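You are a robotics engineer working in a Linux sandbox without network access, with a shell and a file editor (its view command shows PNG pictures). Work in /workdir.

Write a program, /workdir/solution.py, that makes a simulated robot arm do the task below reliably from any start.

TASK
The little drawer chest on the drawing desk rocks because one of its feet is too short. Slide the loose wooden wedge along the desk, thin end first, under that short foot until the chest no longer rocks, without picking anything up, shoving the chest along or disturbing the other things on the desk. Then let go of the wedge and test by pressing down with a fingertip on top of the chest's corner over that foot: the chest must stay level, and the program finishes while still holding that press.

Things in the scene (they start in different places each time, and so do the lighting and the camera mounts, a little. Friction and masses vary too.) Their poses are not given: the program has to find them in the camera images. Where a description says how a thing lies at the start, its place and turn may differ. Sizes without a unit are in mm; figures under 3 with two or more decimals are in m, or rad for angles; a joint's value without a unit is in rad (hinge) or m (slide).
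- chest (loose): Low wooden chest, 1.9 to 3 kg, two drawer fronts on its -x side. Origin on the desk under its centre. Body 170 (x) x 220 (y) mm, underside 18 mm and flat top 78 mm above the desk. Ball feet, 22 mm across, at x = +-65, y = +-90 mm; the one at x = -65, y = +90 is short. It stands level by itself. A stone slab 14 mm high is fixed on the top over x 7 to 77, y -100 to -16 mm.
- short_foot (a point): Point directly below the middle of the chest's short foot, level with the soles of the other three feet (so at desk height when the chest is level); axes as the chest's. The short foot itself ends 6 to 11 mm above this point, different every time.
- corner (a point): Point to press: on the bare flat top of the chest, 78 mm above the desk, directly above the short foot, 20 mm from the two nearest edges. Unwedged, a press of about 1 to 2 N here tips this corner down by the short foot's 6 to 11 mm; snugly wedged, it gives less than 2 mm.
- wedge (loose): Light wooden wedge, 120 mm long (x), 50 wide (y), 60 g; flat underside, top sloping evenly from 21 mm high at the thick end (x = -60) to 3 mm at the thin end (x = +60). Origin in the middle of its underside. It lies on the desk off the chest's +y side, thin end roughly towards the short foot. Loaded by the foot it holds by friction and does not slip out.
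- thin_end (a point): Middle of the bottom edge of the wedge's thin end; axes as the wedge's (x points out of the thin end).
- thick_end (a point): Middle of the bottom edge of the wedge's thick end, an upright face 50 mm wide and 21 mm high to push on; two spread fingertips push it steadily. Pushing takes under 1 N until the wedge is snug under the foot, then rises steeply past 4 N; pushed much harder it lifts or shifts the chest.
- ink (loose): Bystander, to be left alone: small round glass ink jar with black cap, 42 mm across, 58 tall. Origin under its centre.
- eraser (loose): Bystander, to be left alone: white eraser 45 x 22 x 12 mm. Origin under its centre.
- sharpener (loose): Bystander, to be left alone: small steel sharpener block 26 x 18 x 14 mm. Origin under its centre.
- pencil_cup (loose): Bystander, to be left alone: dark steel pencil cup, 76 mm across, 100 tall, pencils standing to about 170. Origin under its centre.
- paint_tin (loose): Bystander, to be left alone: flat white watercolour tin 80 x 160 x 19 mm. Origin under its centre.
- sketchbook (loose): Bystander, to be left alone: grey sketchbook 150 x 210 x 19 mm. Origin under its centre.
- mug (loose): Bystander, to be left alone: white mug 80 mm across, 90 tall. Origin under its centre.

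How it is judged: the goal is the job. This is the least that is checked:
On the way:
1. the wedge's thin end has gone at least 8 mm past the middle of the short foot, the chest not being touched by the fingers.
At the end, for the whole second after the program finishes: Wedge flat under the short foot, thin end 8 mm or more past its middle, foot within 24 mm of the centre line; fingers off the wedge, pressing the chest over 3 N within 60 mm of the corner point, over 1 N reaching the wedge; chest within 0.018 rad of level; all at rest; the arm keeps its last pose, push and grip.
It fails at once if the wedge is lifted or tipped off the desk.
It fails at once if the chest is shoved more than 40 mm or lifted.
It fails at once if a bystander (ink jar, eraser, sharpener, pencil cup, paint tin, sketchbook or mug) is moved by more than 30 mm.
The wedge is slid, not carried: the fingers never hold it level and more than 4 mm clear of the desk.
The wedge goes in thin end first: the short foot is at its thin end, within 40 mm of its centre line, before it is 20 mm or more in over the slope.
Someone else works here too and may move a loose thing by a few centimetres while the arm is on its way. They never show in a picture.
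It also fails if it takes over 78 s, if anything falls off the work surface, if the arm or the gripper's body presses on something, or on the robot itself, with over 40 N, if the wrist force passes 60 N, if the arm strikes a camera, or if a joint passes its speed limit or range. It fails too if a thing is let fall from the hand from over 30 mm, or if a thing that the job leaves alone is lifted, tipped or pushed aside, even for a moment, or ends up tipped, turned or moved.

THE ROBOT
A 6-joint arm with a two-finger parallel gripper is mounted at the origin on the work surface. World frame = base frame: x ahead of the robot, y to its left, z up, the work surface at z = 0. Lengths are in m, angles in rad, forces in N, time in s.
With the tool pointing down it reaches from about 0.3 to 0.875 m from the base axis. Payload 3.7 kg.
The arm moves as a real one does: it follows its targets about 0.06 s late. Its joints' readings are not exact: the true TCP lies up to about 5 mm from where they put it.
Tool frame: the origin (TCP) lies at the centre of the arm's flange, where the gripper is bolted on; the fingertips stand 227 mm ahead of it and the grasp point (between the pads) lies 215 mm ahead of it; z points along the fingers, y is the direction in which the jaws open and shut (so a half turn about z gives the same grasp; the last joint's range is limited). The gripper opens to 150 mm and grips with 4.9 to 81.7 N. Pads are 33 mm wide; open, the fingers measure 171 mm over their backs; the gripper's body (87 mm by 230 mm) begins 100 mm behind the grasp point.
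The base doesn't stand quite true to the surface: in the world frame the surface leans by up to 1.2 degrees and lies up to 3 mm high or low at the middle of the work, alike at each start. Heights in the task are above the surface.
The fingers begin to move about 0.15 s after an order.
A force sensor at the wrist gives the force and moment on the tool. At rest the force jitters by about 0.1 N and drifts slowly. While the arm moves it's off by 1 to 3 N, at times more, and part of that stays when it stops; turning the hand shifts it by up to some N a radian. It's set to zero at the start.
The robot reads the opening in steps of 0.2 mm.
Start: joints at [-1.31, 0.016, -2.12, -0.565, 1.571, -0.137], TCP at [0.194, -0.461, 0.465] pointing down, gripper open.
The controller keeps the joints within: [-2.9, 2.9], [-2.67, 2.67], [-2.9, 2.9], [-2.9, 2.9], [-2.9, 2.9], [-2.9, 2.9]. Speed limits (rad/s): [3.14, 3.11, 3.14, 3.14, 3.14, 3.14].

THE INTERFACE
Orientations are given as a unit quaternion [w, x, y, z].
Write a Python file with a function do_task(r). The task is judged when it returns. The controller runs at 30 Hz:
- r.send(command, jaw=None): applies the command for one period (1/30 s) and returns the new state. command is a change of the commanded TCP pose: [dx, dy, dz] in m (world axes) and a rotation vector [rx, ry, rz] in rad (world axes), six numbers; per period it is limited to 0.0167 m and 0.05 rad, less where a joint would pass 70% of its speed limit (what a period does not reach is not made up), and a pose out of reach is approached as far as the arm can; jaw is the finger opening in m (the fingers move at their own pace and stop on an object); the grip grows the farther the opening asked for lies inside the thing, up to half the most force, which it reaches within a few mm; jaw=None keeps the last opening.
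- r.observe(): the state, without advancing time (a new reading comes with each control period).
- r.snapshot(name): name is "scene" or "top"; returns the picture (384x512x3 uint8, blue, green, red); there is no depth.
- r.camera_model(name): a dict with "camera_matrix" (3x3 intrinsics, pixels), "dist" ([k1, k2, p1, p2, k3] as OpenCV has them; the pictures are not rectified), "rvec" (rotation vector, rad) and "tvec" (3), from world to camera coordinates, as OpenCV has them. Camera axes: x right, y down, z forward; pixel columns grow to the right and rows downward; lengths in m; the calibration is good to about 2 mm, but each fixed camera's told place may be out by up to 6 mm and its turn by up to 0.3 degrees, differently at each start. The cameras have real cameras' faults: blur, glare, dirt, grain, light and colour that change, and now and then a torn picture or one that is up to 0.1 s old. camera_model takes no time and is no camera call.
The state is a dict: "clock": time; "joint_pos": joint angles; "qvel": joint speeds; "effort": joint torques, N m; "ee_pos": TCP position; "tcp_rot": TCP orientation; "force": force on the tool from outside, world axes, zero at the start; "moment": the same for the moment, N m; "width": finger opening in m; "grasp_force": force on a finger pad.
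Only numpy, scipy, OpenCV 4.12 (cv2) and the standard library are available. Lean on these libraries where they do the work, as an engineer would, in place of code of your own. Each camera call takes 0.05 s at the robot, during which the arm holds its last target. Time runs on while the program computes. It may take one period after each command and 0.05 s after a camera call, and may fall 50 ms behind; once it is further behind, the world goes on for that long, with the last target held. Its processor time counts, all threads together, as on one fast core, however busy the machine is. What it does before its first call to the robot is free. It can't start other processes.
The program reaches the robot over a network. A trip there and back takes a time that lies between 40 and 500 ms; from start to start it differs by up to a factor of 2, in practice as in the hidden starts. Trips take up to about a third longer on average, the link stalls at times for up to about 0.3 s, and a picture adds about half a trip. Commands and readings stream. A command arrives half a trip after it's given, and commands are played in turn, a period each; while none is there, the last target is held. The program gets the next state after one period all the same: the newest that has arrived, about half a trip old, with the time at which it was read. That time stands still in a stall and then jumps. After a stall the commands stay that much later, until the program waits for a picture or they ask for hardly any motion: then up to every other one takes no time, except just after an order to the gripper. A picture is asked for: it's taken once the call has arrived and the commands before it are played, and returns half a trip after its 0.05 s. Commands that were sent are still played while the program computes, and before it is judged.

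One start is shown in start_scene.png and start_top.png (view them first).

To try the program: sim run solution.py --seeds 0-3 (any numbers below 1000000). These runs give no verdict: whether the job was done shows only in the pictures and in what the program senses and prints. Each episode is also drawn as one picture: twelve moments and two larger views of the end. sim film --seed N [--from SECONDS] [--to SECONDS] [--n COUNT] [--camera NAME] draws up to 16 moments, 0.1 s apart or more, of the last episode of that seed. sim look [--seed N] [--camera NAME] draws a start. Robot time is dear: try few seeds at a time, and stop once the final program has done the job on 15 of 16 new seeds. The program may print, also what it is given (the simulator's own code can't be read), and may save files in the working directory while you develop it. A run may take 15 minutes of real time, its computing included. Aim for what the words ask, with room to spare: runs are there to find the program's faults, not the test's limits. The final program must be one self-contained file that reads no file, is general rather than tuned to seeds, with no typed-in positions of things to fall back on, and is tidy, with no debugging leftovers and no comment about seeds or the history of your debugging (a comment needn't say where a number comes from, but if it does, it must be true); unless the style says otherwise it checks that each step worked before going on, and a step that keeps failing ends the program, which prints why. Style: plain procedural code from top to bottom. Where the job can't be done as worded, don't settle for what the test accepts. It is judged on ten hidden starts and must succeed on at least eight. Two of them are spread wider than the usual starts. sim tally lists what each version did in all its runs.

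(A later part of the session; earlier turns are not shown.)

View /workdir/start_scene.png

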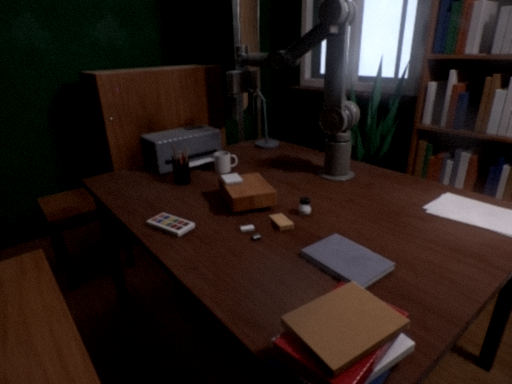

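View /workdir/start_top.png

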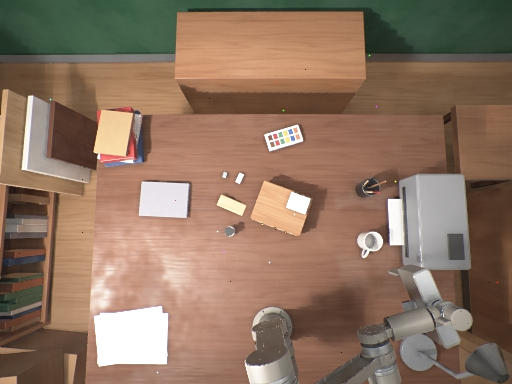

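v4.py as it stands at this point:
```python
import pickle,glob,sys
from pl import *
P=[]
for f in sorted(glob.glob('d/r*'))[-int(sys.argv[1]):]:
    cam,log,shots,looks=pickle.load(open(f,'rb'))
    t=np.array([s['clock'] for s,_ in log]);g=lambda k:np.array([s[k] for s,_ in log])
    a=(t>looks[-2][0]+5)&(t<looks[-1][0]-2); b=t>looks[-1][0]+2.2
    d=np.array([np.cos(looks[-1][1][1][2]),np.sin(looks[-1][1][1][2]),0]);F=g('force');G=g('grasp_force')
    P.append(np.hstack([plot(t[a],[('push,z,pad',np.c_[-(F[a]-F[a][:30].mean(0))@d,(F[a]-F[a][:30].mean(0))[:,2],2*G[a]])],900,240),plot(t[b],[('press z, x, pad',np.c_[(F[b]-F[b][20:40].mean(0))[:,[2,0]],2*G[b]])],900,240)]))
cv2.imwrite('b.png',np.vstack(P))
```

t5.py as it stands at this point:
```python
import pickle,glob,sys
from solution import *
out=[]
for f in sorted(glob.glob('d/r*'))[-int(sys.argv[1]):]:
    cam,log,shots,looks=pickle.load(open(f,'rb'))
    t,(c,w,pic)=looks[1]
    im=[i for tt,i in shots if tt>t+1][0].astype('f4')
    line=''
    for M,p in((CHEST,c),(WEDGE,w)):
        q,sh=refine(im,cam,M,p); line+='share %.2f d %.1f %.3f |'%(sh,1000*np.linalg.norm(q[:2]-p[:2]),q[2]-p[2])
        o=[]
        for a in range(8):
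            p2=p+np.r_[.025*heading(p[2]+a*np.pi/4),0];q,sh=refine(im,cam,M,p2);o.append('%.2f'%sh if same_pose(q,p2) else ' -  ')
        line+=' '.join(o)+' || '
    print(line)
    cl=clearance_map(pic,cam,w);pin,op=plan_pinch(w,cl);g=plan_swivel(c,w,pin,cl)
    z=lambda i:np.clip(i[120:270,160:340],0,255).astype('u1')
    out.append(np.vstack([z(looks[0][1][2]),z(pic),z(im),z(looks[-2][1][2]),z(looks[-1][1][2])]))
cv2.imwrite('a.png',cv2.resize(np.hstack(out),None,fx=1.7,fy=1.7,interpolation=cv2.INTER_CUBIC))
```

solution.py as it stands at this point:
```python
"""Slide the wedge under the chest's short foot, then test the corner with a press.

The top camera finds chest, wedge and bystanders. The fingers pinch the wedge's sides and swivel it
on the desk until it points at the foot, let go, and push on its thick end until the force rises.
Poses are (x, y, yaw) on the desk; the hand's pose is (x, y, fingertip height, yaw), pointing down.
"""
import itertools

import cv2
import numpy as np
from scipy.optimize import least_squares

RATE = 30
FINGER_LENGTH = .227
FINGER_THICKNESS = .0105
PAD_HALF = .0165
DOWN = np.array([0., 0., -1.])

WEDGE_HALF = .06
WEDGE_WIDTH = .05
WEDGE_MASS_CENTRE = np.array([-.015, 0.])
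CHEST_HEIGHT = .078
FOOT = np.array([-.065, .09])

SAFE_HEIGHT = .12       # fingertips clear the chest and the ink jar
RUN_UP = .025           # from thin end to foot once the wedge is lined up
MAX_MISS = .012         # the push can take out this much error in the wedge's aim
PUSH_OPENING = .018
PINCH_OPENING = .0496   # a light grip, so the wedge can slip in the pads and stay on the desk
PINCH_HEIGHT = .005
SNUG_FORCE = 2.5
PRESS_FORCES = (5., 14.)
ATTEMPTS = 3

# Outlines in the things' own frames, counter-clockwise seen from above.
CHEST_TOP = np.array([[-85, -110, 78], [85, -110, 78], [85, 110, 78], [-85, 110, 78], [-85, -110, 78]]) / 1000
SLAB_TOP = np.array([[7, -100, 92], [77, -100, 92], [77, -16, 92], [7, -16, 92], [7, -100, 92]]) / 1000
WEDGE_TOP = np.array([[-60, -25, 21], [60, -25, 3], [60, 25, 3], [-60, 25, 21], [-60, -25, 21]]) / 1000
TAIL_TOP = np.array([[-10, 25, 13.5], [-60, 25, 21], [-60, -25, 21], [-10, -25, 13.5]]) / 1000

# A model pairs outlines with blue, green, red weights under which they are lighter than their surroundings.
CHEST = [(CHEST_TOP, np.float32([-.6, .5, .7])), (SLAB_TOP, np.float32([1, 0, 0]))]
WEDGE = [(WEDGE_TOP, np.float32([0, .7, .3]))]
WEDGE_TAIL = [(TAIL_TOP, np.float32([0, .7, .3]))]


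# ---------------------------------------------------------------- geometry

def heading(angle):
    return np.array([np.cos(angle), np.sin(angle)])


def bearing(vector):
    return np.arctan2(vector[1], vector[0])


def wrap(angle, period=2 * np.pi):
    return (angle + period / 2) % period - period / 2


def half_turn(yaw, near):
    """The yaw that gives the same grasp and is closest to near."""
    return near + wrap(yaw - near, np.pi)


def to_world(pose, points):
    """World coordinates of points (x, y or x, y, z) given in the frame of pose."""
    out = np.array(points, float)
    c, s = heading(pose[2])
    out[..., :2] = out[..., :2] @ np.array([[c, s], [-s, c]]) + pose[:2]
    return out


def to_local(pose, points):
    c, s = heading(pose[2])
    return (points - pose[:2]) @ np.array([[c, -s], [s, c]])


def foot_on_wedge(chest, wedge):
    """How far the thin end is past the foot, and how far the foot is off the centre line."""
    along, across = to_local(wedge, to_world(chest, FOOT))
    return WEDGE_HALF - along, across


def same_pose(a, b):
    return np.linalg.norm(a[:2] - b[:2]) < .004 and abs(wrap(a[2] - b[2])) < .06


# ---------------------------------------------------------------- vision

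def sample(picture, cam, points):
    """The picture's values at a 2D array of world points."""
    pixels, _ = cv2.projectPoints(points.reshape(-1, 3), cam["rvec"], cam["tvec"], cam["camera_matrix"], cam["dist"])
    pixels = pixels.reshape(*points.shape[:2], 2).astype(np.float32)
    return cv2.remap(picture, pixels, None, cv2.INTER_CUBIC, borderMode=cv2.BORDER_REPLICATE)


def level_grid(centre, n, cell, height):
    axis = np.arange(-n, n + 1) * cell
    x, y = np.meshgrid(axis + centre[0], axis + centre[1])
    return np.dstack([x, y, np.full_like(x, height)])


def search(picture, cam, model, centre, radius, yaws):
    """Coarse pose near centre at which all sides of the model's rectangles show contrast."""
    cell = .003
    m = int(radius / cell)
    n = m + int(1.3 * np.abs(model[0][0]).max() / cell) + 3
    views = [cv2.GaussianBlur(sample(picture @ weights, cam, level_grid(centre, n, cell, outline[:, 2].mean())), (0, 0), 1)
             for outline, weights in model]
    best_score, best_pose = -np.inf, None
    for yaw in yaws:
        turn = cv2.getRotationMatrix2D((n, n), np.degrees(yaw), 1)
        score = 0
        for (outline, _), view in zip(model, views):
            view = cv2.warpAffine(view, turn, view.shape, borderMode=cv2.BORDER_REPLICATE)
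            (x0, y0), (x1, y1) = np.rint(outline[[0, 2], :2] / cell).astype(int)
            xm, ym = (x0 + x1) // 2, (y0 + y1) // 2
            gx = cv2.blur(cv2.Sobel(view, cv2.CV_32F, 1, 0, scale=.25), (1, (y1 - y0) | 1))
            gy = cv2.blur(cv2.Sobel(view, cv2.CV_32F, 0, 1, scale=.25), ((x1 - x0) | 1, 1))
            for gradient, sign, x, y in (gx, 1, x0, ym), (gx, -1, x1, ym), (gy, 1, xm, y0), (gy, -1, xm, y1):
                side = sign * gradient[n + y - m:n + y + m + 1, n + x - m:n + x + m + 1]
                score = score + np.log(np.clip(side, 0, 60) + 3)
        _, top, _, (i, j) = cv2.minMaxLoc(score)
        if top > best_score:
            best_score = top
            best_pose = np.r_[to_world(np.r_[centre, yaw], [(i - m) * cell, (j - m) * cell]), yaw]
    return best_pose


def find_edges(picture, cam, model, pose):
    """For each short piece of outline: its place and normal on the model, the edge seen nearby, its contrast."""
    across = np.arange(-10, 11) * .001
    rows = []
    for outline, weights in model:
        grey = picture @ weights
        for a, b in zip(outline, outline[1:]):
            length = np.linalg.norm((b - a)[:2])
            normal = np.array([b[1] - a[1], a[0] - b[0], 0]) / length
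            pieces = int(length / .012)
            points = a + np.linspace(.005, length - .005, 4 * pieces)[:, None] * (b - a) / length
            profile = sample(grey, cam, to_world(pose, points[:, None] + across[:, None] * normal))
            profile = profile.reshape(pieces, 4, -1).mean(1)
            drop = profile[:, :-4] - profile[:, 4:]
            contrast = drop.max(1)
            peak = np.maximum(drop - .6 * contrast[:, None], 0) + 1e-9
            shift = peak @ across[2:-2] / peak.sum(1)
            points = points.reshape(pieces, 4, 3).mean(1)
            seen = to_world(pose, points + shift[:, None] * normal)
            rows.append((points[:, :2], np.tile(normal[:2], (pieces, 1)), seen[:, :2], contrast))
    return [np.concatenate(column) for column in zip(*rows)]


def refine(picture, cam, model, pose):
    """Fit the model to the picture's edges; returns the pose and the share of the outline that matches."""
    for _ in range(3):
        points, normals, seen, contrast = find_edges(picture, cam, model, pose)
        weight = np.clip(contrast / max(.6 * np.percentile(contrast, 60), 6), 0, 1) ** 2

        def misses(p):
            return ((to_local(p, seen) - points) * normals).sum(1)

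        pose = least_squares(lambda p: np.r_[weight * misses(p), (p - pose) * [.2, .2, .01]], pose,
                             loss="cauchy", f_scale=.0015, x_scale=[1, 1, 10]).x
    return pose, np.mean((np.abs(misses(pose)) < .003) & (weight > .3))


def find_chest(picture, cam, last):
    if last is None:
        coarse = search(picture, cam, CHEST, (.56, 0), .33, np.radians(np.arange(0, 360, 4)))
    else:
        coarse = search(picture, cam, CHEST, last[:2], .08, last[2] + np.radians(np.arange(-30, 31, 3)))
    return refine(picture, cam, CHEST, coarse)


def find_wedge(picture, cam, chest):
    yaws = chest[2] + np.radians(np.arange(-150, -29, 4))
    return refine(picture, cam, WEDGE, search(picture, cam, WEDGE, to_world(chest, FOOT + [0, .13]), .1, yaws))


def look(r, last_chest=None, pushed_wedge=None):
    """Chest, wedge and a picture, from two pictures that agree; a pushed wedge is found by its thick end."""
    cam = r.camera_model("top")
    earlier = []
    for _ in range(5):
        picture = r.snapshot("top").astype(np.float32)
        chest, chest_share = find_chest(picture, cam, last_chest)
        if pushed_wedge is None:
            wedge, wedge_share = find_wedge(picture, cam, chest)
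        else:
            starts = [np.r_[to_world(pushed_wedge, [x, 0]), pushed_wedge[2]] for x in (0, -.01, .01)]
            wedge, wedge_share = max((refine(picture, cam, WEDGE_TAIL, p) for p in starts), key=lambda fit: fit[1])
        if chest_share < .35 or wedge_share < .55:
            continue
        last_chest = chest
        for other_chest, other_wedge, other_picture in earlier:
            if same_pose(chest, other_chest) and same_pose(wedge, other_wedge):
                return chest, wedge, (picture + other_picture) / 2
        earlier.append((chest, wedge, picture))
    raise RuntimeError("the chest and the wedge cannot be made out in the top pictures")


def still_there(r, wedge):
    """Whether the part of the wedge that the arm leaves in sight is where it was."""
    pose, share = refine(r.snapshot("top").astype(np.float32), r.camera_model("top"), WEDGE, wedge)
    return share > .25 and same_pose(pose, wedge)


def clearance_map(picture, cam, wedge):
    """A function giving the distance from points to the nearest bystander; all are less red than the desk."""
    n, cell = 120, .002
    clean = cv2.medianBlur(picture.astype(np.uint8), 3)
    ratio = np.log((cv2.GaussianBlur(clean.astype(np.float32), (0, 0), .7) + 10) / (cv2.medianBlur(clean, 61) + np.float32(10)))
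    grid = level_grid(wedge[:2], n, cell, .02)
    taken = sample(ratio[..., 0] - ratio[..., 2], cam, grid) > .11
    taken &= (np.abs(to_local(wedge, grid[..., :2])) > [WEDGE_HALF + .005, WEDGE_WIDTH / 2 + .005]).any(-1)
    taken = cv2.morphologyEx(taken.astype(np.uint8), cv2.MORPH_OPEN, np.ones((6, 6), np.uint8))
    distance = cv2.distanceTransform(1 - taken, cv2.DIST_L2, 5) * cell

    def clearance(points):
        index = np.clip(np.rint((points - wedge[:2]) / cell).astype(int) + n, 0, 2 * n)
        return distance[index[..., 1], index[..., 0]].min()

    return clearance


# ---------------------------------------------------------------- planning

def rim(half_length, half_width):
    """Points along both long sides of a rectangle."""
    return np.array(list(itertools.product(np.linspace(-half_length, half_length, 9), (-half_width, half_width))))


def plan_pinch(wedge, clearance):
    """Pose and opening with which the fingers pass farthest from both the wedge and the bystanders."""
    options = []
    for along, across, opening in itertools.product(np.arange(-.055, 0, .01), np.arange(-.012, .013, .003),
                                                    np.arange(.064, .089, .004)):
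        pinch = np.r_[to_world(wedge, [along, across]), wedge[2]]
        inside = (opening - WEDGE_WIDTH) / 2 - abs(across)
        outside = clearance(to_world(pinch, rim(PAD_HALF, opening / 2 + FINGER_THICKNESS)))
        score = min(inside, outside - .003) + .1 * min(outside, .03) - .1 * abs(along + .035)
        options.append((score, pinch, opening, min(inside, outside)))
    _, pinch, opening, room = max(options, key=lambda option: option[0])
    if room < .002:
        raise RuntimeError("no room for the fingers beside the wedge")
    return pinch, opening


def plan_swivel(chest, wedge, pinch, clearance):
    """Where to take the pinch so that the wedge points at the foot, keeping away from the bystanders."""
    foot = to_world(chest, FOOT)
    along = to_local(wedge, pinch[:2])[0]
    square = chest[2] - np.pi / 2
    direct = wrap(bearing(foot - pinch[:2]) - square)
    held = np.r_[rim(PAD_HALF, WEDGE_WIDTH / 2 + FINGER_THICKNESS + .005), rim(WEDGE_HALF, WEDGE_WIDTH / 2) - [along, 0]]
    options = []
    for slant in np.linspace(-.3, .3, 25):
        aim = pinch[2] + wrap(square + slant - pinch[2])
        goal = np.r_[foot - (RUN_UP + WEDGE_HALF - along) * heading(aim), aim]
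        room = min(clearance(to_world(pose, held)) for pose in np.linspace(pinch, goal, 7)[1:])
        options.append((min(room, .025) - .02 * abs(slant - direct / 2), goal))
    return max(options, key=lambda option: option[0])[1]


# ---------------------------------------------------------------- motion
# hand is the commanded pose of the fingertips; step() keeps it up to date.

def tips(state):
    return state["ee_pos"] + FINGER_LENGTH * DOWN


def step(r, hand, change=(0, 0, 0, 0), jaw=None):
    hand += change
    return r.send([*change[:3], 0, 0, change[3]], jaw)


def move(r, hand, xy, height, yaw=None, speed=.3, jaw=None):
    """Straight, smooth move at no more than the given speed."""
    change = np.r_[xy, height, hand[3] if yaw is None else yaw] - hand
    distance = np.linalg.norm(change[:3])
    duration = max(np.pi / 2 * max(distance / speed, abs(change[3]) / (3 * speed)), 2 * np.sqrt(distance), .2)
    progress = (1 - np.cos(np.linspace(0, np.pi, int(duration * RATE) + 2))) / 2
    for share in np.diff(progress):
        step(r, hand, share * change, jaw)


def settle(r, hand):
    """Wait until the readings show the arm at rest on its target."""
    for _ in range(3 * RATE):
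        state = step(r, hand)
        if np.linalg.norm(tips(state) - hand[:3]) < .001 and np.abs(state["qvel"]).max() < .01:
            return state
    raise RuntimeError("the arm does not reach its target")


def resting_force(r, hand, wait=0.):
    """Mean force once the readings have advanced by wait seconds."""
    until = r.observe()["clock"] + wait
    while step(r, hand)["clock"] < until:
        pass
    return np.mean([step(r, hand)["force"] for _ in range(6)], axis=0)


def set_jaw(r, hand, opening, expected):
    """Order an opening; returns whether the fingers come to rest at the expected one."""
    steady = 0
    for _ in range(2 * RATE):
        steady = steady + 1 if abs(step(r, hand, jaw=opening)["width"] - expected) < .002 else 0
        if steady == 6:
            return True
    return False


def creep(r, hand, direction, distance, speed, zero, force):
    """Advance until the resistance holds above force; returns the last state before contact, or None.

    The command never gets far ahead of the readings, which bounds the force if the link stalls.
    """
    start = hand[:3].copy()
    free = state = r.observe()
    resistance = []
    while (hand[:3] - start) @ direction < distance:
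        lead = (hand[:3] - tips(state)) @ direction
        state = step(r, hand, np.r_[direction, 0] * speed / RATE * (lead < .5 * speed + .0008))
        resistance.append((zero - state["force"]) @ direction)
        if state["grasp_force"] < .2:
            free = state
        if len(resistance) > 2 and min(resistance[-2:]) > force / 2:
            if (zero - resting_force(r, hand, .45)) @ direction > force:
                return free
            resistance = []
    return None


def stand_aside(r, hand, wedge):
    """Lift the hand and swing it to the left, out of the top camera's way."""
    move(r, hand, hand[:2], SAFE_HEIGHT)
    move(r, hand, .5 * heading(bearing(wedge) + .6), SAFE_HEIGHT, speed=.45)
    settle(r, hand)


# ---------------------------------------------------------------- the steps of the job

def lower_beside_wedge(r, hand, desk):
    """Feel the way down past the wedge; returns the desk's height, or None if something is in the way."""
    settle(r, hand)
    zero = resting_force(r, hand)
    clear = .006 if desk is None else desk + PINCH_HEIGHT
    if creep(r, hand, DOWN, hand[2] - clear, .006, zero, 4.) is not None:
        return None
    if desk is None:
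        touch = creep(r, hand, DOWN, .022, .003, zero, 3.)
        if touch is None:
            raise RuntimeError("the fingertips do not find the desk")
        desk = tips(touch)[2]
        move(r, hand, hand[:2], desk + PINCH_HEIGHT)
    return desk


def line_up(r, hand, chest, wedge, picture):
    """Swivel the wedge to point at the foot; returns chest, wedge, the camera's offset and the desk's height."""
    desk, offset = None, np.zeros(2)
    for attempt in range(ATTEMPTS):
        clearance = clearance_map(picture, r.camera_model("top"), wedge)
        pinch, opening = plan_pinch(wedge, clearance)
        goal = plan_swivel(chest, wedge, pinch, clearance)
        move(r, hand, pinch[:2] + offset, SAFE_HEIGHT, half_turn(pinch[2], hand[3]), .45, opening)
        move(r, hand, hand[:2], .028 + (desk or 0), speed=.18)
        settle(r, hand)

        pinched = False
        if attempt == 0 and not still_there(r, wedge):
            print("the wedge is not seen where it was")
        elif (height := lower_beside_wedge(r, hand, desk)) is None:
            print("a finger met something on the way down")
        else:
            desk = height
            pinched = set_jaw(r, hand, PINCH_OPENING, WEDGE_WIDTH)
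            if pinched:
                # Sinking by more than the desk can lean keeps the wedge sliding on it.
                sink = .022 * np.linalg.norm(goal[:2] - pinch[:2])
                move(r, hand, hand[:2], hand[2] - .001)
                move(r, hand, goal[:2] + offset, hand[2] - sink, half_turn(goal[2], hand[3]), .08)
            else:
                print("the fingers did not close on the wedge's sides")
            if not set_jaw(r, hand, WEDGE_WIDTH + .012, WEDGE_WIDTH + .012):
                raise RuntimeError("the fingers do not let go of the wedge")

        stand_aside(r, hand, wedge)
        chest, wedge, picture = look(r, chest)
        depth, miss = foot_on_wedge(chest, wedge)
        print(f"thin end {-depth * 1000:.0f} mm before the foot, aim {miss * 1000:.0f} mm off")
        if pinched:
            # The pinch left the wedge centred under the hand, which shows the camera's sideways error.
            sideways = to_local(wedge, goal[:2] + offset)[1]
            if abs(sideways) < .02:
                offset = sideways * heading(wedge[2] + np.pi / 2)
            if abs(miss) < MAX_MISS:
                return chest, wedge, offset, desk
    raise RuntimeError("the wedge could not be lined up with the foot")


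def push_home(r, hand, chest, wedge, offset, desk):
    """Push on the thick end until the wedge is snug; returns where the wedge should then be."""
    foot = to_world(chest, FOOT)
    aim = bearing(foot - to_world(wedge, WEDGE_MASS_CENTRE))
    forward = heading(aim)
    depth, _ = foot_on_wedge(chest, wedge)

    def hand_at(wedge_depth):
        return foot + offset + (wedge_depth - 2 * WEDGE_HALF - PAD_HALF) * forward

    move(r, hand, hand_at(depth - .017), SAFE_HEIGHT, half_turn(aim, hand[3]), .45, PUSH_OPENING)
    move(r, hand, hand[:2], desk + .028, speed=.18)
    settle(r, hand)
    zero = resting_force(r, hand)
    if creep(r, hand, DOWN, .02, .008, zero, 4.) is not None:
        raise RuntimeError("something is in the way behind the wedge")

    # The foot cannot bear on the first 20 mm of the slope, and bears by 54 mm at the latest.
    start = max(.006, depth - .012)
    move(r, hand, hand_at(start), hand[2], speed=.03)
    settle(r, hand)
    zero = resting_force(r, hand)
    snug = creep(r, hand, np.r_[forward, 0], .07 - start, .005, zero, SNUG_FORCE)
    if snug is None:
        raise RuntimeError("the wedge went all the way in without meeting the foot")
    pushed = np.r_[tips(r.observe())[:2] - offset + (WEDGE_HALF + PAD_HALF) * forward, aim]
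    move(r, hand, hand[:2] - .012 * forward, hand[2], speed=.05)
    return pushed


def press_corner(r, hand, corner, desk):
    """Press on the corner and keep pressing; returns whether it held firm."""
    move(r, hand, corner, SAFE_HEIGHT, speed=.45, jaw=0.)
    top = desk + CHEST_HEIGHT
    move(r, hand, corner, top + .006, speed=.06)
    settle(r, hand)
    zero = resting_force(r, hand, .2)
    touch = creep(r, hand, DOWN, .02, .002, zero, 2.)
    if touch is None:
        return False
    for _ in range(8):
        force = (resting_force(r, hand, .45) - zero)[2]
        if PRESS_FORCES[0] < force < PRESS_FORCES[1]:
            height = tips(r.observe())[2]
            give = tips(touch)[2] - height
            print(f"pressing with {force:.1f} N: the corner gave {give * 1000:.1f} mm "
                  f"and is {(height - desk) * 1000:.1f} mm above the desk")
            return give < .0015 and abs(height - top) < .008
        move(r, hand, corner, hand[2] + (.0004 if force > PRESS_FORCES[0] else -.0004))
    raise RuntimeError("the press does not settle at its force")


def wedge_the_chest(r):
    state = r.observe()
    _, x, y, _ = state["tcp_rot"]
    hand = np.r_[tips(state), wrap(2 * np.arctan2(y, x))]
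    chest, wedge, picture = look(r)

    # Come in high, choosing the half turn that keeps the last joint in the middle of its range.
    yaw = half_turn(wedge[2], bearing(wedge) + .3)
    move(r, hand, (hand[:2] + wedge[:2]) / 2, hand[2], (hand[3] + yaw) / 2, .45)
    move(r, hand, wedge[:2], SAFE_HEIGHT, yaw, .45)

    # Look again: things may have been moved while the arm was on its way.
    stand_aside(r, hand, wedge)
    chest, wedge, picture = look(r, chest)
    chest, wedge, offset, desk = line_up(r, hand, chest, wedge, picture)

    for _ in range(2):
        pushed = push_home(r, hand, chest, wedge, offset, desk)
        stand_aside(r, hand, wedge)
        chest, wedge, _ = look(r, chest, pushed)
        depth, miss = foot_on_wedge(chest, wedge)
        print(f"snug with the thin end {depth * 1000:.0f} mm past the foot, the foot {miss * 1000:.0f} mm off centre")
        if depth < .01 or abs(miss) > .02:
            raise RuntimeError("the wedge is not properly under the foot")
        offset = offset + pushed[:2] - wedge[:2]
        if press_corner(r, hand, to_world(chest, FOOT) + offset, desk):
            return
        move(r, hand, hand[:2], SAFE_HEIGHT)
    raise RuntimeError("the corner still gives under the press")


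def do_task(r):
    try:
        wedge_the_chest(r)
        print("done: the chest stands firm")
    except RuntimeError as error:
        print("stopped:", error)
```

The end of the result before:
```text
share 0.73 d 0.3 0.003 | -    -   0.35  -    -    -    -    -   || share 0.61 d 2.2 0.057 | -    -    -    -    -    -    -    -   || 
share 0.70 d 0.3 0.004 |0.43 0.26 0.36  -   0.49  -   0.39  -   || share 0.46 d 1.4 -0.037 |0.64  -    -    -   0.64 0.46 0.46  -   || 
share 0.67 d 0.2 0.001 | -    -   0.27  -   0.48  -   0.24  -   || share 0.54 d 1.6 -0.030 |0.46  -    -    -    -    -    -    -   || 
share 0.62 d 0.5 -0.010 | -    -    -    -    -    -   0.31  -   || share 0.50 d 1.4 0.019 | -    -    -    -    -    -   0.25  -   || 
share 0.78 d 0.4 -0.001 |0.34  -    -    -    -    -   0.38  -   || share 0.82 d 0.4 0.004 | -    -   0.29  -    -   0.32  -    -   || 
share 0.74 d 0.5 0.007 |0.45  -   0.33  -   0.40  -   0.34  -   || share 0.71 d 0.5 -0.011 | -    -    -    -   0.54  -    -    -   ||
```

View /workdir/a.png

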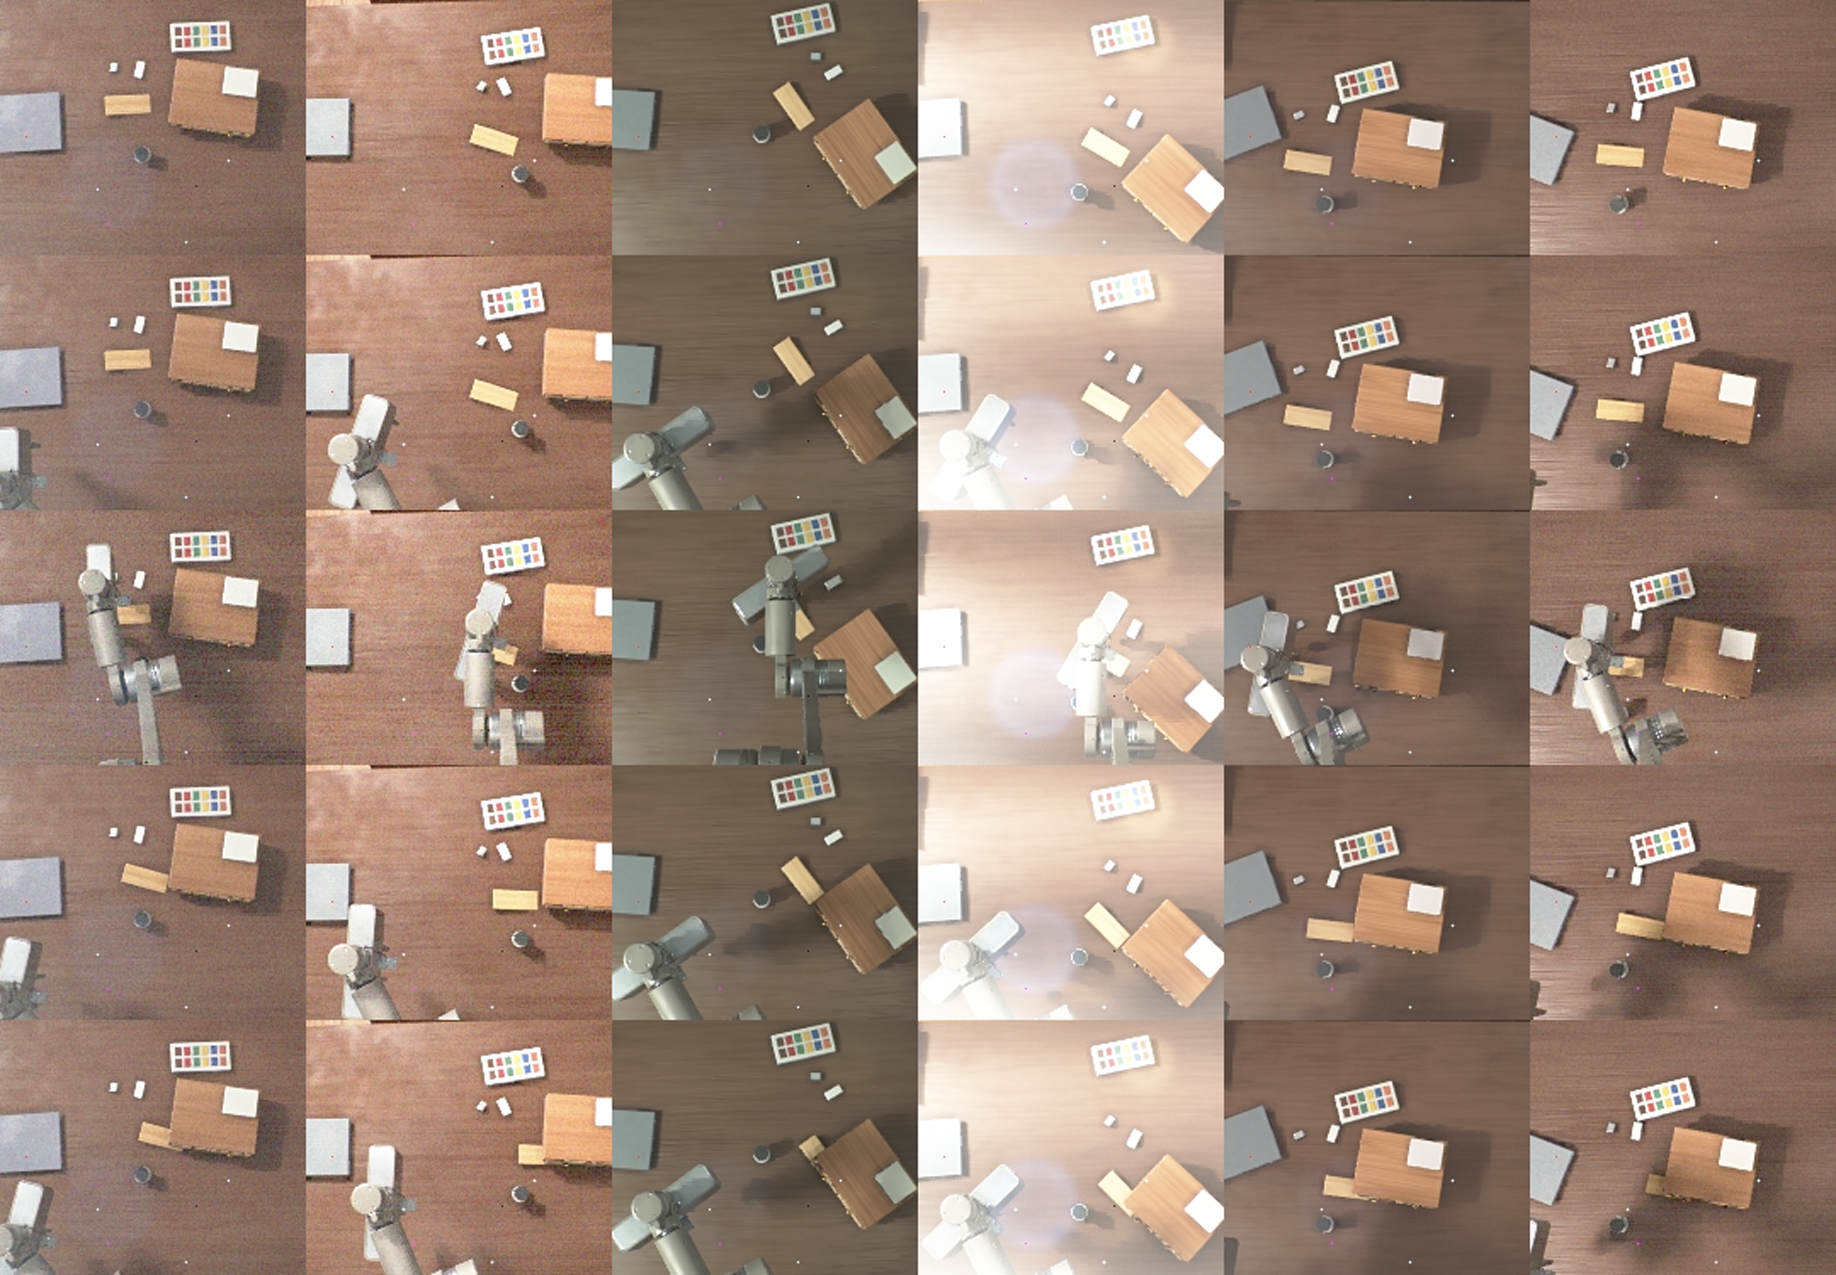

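```bash
cd /workdir; cat > ed.py <<'E'
s=open('solution.py').read()
def rep(a,b):
    global s
    assert s.count(a)==1,a
    s=s.replace(a,b)
rep('''PINCH_OPENING = .0496   # a light grip, so the wedge can slip in the pads and stay on the desk
''','''PINCH_OPENING = .049
''')
rep('''def same_pose(a, b):
    return np.linalg.norm(a[:2] - b[:2]) < .004 and abs(wrap(a[2] - b[2])) < .06
''','''def same_pose(a, b, distance=.003, angle=.05):
    return np.linalg.norm(a[:2] - b[:2]) < distance and abs(wrap(a[2] - b[2])) < angle
''')
rep('''def still_there(r, wedge):
    """Whether the part of the wedge that the arm leaves in sight is where it was."""
    pose, share = refine(r.snapshot("top").astype(np.float32), r.camera_model("top"), WEDGE, wedge)
    return share > .25 and same_pose(pose, wedge)
''','''def still_there(r, chest, wedge):
    """Whether what the arm leaves in sight of chest and wedge is where it was."""
    picture, cam = r.snapshot("top").astype(np.float32), r.camera_model("top")
    chest_now, _ = find_chest(picture, cam, chest)
    wedge_now, share = refine(picture, cam, WEDGE, wedge)
    return same_pose(chest_now, chest, .005) and share > .3 and same_pose(wedge_now, wedge, .005, .1)
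''')
rep('''still_there(r, wedge):
            print("the wedge is not seen where it was")''','''still_there(r, chest, wedge):
            print("the chest or the wedge is not seen where it was")''')
rep("wedge_share < .55","wedge_share < .45")
rep("depth - .017","depth - .02")
rep("start = max(.006, depth - .012)","start = max(.004, depth - .012)")
rep(".07 - start, .005,",".078 - start, .006,")
rep("    # The foot cannot bear on the first 20 mm of the slope, and bears by 54 mm at the latest.\n","    # The foot meets the slope about 20 to 53 mm in; the rest of the slow stretch allows for camera error.\n")
rep("top + .006, speed","top + .005, speed")
open('solution.py','w').write(s)
E
python3 ed.py
cat solution.py wrap.txt > dev.py
# fault 1: chest believed 25 mm off until the pinch is over (forces a second swivel), second swivel 10 mm off (push must steer)
cat dev.py - > f1.py <<'E'
_ps=plan_swivel;_n=[0]
def plan_swivel(c,w,p,cl):
    _n[0]+=1
    return _ps(np.r_[to_world(c,[.025 if _n[0]==1 else -.009,0]),c[2]],w,p,cl)
E
# fault 2: first pinch 22 mm off sideways, so a finger lands on the wedge
cat dev.py - > f2.py <<'E'
_pp=plan_pinch;_n=[0]
def plan_pinch(w,cl):
    _n[0]+=1;p,o=_pp(w,cl)
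    return (np.r_[to_world(p,[0,.028]),p[2]] if _n[0]==1 else p),o
E
sim run f1.py --seeds 101; sim run f2.py --seeds 24; python3 v4.py 2
```

```text
seed 101: ran (64.19 s, 0.57 s of it while the program computed)
  peaks (forces smoothed over 0.04 s; joint_speed as a share of its limit): {'wrist_N': 17.97, 'joint_speed': 0.29}
  printed:
       t=0.9 chest [ 0.5676 -0.2145  6.0189] wedge [0.5873 0.021  4.6947] [-72.6 -56.5]
       t=6.6 chest [ 0.5676 -0.2149  6.0205] wedge [0.5873 0.0209 4.6937] [-73.1 -56.6]
       t=24.5 chest [ 0.5676 -0.2148  6.0216] wedge [ 0.5757 -0.0358  4.4582] [-24.9 -27.2]
    thin end 25 mm before the foot, aim -27 mm off
       t=36.7 chest [ 0.5675 -0.2152  6.0219] wedge [ 0.5509 -0.0312  4.3477] [-23.2   7.3]
    thin end 23 mm before the foot, aim 7 mm off
       offset [-2.7  1. ] desk -4.9
       t=53.5 chest [ 0.5678 -0.2153  6.0204] wedge [ 0.5393 -0.0835 -1.8802] [30.  -1.9]
    snug with the thin end 30 mm past the foot, the foot -2 mm off centre
       offset [-6.5 -1.4]
    pressing with 8.7 N: the corner gave 0.3 mm and is 74.3 mm above the desk
    done: the chest stands firm
seed 101 drawn, picture: /workdir/pics/film_13_101.png
1 run
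seed 24: ran (65.03 s, 0.66 s of it while the program computed)
  peaks (forces smoothed over 0.04 s; joint_speed as a share of its limit): {'wrist_N': 24.53, 'joint_speed': 0.39}
  printed:
       t=0.9 chest [ 0.4936 -0.0209  0.0207] wedge [ 0.4305  0.2126 -1.4263] [-82.8 -24.6]
       t=7.0 chest [ 0.4936 -0.0209  0.0201] wedge [ 0.4305  0.2126 -1.4263] [-82.8 -24.5]
    a finger met something on the way down
       t=16.7 chest [ 0.4936 -0.0209  0.0204] wedge [ 0.4303  0.2128 -1.4276] [-83.  -24.2]
    thin end 83 mm before the foot, aim -24 mm off
       t=34.6 chest [ 0.4936 -0.0209  0.0208] wedge [ 0.4237  0.1536 -1.5188] [-25.9  -1.4]
    thin end 26 mm before the foot, aim -1 mm off
       offset [2.4 0.1] desk -5.0
       t=54.8 chest [ 0.4941 -0.0209  0.0151] wedge [ 0.425   0.0885 -1.5375] [39.5  2.1]
    snug with the thin end 40 mm past the foot, the foot 2 mm off centre
       offset [  3.8 -10.8]
    pressing with 9.3 N: the corner gave 0.4 mm and is 75.4 mm above the desk
    done: the chest stands firm
seed 24 drawn, picture: /workdir/pics/film_14_24.png
1 run
```

```bash
cd /workdir; for s in $(seq 200 311); do p=$(sim look --seed $s --camera top | awk '{print $2}'); mv $p L/t$s.png; done; cat > t6.py <<'E'
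import pickle,glob
from solution import *
cam=pickle.load(open(sorted(glob.glob('d/g*'))[0],'rb'))[0]['top']
res=[]
for f in sorted(glob.glob('L/*')):
    im=cv2.imread(f).astype('f4')
    c,qc=find_chest(im,cam,None);w,qw=find_wedge(im,cam,c)
    cl=clearance_map(im,cam,w)
    try: p,o=plan_pinch(w,cl)
    except RuntimeError: print(f,'NO ROOM');continue
    g=plan_swivel(c,w,p,cl);al,ac=to_local(w,p[:2])
    ins=(o-.05)/2-abs(ac);out=cl(to_world(p,rim(PAD_HALF,o/2+.0105)))
    sw=min(cl(to_world(q,rim(PAD_HALF,.0415))) for q in np.linspace(p,g,7))
    wg=np.r_[to_world(g,[-al,0]),g[2]];back=cl(to_world(wg,rim(PAD_HALF,.02)+[-.0965,0]))
    d,m=foot_on_wedge(c,w)
    v=sample(im,cam,level_grid(w[:2],110,.002,.02)).clip(0,255).astype('u1')
    def dr(pose,pts,col): cv2.polylines(v,[np.int32((to_world(pose,pts)[:,:2]-w[:2])/.002+110.5)],True,col)
    bx=lambda a,b:np.array([[-a,-b],[a,-b],[a,b],[-a,b]])
    dr(w,WEDGE_TOP,(255,0,0));dr(c,CHEST_TOP,(255,0,0));dr(p,bx(PAD_HALF,o/2+.0105),(0,0,255));dr(wg,WEDGE_TOP,(0,160,0));dr(wg,bx(PAD_HALF,.02)+[-.0965,0],(0,160,0))
    cv2.putText(v,f[3:-4],(2,12),0,.45,(0,0,0))
    res.append(([qc,qw,ins,out,sw,back,d,m,wrap(w[2]-c[2]+np.pi/2),c[0],c[1],wrap(c[2])],v))
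A=np.array([a for a,_ in res]);np.set_printoptions(precision=3,suppress=True,linewidth=150)
print(len(A),'qc qw ins out sweep back depth miss rel cx cy cyaw');print(np.percentile(A,[0,2,10,50,90,100],axis=0))
idx=np.concatenate([np.argsort(A[:,k])[:8] for k in(0,1,2,4,5)])
cv2.imwrite('a.png',np.vstack([np.hstack([res[i][1] for i in idx[k*8:k*8+8]]) for k in range(5)]))
E
python3 t6.py
```

View /workdir/a.png

```text
160 qc qw ins out sweep back depth miss rel cx cy cyaw
[[ 0.455  0.536  0.016  0.018  0.     0.011 -0.091 -0.052 -0.282  0.404 -0.248 -0.947]
 [ 0.513  0.75   0.019  0.022  0.026  0.045 -0.09  -0.05  -0.249  0.416 -0.222 -0.767]
 [ 0.568  1.     0.019  0.025  0.034  0.065 -0.086 -0.036 -0.195  0.465 -0.183 -0.544]
 [ 0.716  1.     0.019  0.04   0.044  0.078 -0.07   0.001 -0.008  0.563 -0.088 -0.11 ]
 [ 0.831  1.     0.019  0.058  0.055  0.09  -0.053  0.026  0.2    0.649  0.029  0.28 ]
 [ 0.886  1.     0.019  0.069  0.064  0.096 -0.041  0.054  0.256  0.704  0.087  0.638]]
```

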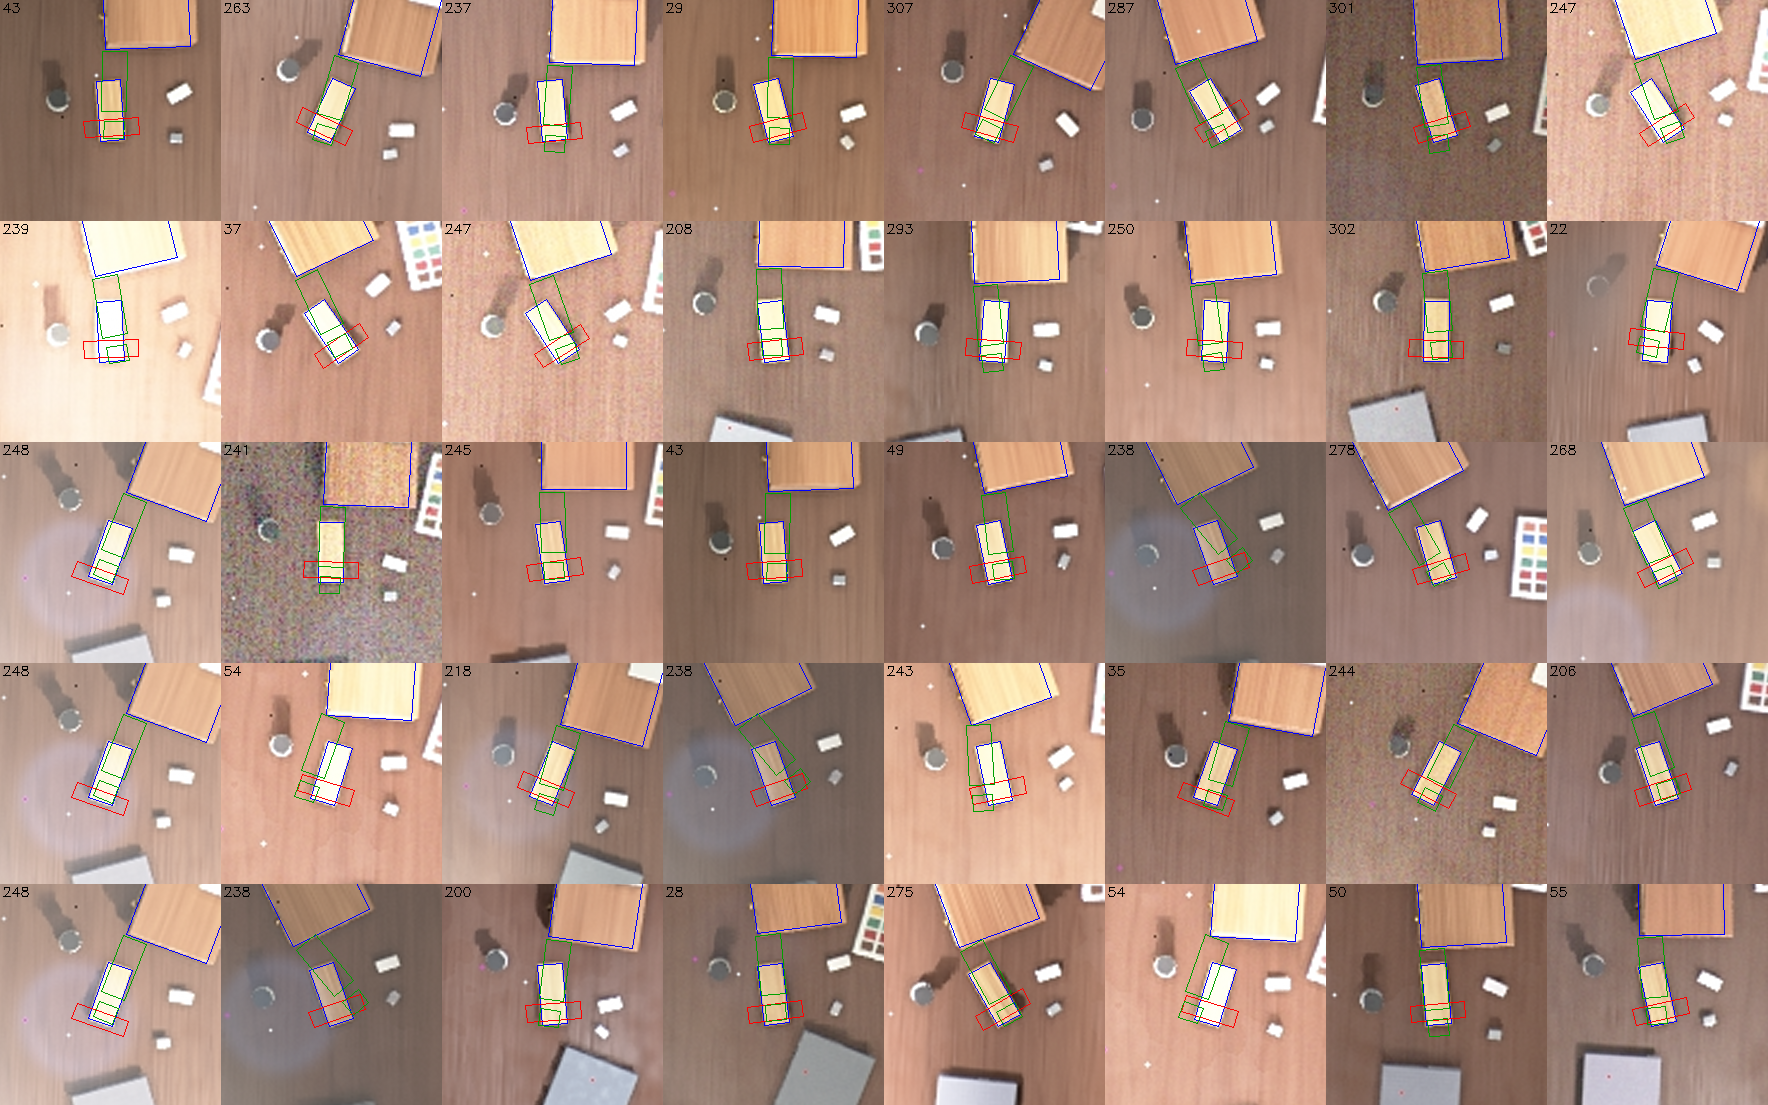

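```bash
cd /workdir; cat > ed.py <<'E'
s=open('solution.py').read()
def rep(a,b,n=1):
    global s
    assert s.count(a)==n,a
    s=s.replace(a,b)
rep("np.float32([0, .7, .3])","np.float32([.35, .45, .2])",2)
rep('''    taken = sample(ratio[..., 0] - ratio[..., 2], cam, grid) > .11
    taken &= (np.abs(to_local(wedge, grid[..., :2])) > [WEDGE_HALF + .005, WEDGE_WIDTH / 2 + .005]).any(-1)
    taken = cv2.morphologyEx(taken.astype(np.uint8), cv2.MORPH_OPEN, np.ones((6, 6), np.uint8))
    distance = cv2.distanceTransform(1 - taken, cv2.DIST_L2, 5) * cell
''','''    off_wedge = (np.abs(to_local(wedge, grid[..., :2])) > [WEDGE_HALF + .005, WEDGE_WIDTH / 2 + .005]).any(-1)
    blueness = sample(ratio[..., 0] - ratio[..., 2], cam, grid) * off_wedge
    blueness = cv2.morphologyEx(blueness, cv2.MORPH_OPEN, np.ones((5, 5), np.uint8))
    faint, strong = (cv2.distanceTransform(np.uint8(blueness < limit), cv2.DIST_L2, 5) * cell for limit in (.11, .2))
    # A faint patch may be only lens flare: it is avoided if possible, but never blocks the way.
    distance = np.minimum(strong, np.maximum(faint, .012))
''')
rep("+ .1 * min(outside, .03) -","+ .1 * min(outside, .03) + .2 * inside -")
open('solution.py','w').write(s)
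E
python3 ed.py; python3 t6.py; cat solution.py wrap.txt > dev.py; for s in 239 241 248; do sim run dev.py --seeds $s; done; python3 t5.py 3
```

View /workdir/a.png

```text
160 qc qw ins out sweep back depth miss rel cx cy cyaw
[[ 0.455  0.536  0.016  0.012  0.012  0.012 -0.091 -0.052 -0.282  0.404 -0.248 -0.947]
 [ 0.513  0.792  0.019  0.022  0.018  0.041 -0.09  -0.05  -0.249  0.416 -0.222 -0.767]
 [ 0.568  1.     0.019  0.025  0.034  0.064 -0.086 -0.036 -0.195  0.465 -0.183 -0.544]
 [ 0.716  1.     0.019  0.039  0.045  0.077 -0.07   0.001 -0.008  0.563 -0.088 -0.11 ]
 [ 0.831  1.     0.019  0.056  0.056  0.09  -0.053  0.026  0.204  0.649  0.029  0.28 ]
 [ 0.886  1.     0.019  0.07   0.062  0.097 -0.041  0.054  0.256  0.704  0.087  0.638]]
seed 239: ran (57.59 s, 0.75 s of it while the program computed)
  peaks (forces smoothed over 0.04 s; joint_speed as a share of its limit): {'wrist_N': 23.37, 'joint_speed': 0.26}
  printed:
       t=1.1 chest [ 0.6436 -0.2312  6.027 ] wedge [ 6.2290e-01 -3.0000e-03  4.6566e+00] [-65.5 -12.4]
       t=7.4 chest [ 0.6428 -0.2313  6.0226] wedge [ 6.2300e-01 -2.9000e-03  4.6542e+00] [-65.6 -12.6]
       t=26.2 chest [ 0.6432 -0.2307  6.0189] wedge [ 0.6257 -0.0448  4.4812] [-24.8  -2.3]
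    thin end 25 mm before the foot, aim -2 mm off
       offset [-5.3  1.2] desk -4.7
       t=46.8 chest [ 0.6425 -0.231   6.0191] wedge [ 0.606  -0.1134 -1.8345] [46.   0.9]
    snug with the thin end 46 mm past the foot, the foot 1 mm off centre
       offset [-3.9  0.9]
    pressing with 8.1 N: the corner gave 0.3 mm and is 75.0 mm above the desk
    done: the chest stands firm
seed 239 drawn, picture: /workdir/pics/film_15_239.png
1 run
seed 241: ran (54.0 s, 0.68 s of it while the program computed)
  peaks (forces smoothed over 0.04 s; joint_speed as a share of its limit): {'wrist_N': 23.73, 'joint_speed': 0.28}
  printed:
       t=1.1 chest [ 0.6523 -0.0687  0.0016] wedge [ 0.591   0.134  -1.5908] [-52.9  -1.6]
       t=7.4 chest [ 0.6525 -0.0688  0.0022] wedge [ 0.5909  0.134  -1.5932] [-53.   -1.1]
       t=25.7 chest [ 0.6523 -0.0687  0.0031] wedge [ 0.5904  0.1059 -1.583 ] [-24.9  -2.4]
    thin end 25 mm before the foot, aim -2 mm off
       offset [-0.8  0. ] desk -3.8
       t=43.3 chest [ 0.6522 -0.0686 -0.0007] wedge [ 0.5884  0.0546 -1.589 ] [26.8 -0.5]
    snug with the thin end 27 mm past the foot, the foot -1 mm off centre
       offset [-1.3 -5.8]
    pressing with 9.2 N: the corner gave 0.4 mm and is 75.4 mm above the desk
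    done: the chest stands firm
seed 241 drawn, picture: /workdir/pics/film_16_241.png
1 run
seed 248: ran (55.22 s, 0.45 s of it while the program computed)
  peaks (forces smoothed over 0.04 s; joint_speed as a share of its limit): {'wrist_N': 32.99, 'joint_speed': 0.32}
  printed:
       t=1.0 chest [ 0.6311 -0.0271  0.3434] wedge [ 0.4852  0.1677 -1.2473] [-82.4   9.7]
       t=7.4 chest [ 0.6312 -0.0271  0.3439] wedge [ 0.4852  0.1677 -1.2472] [-82.4   9.6]
       t=25.6 chest [ 0.6312 -0.0272  0.3439] wedge [ 0.5125  0.1161 -1.1669] [-24.7  -6.7]
    thin end 25 mm before the foot, aim -7 mm off
       offset [-1.6 -0.7] desk -4.8
       t=45.0 chest [ 0.6313 -0.0271  0.342 ] wedge [ 0.5323  0.0485 -1.2295] [45.6  2.9]
    snug with the thin end 46 mm past the foot, the foot 3 mm off centre
       offset [0.6 0.9]
    pressing with 8.1 N: the corner gave 0.2 mm and is 75.9 mm above the desk
    done: the chest stands firm
seed 248 drawn, picture: /workdir/pics/film_17_248.png
1 run
share 0.66 d 2.8 -0.008 | -    -    -    -    -    -    -    -   || share 0.46 d 4.6 0.073 | -    -    -    -    -    -    -    -   || 
share 0.70 d 0.3 -0.000 | -    -   0.36  -    -    -    -   0.34 || share 0.57 d 0.7 -0.047 | -    -    -    -    -    -    -    -   || 
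share 0.83 d 0.0 0.000 | -    -   0.43  -    -    -   0.44  -   || share 0.75 d 0.3 0.006 | -    -    -    -   0.50  -    -    -   ||
```

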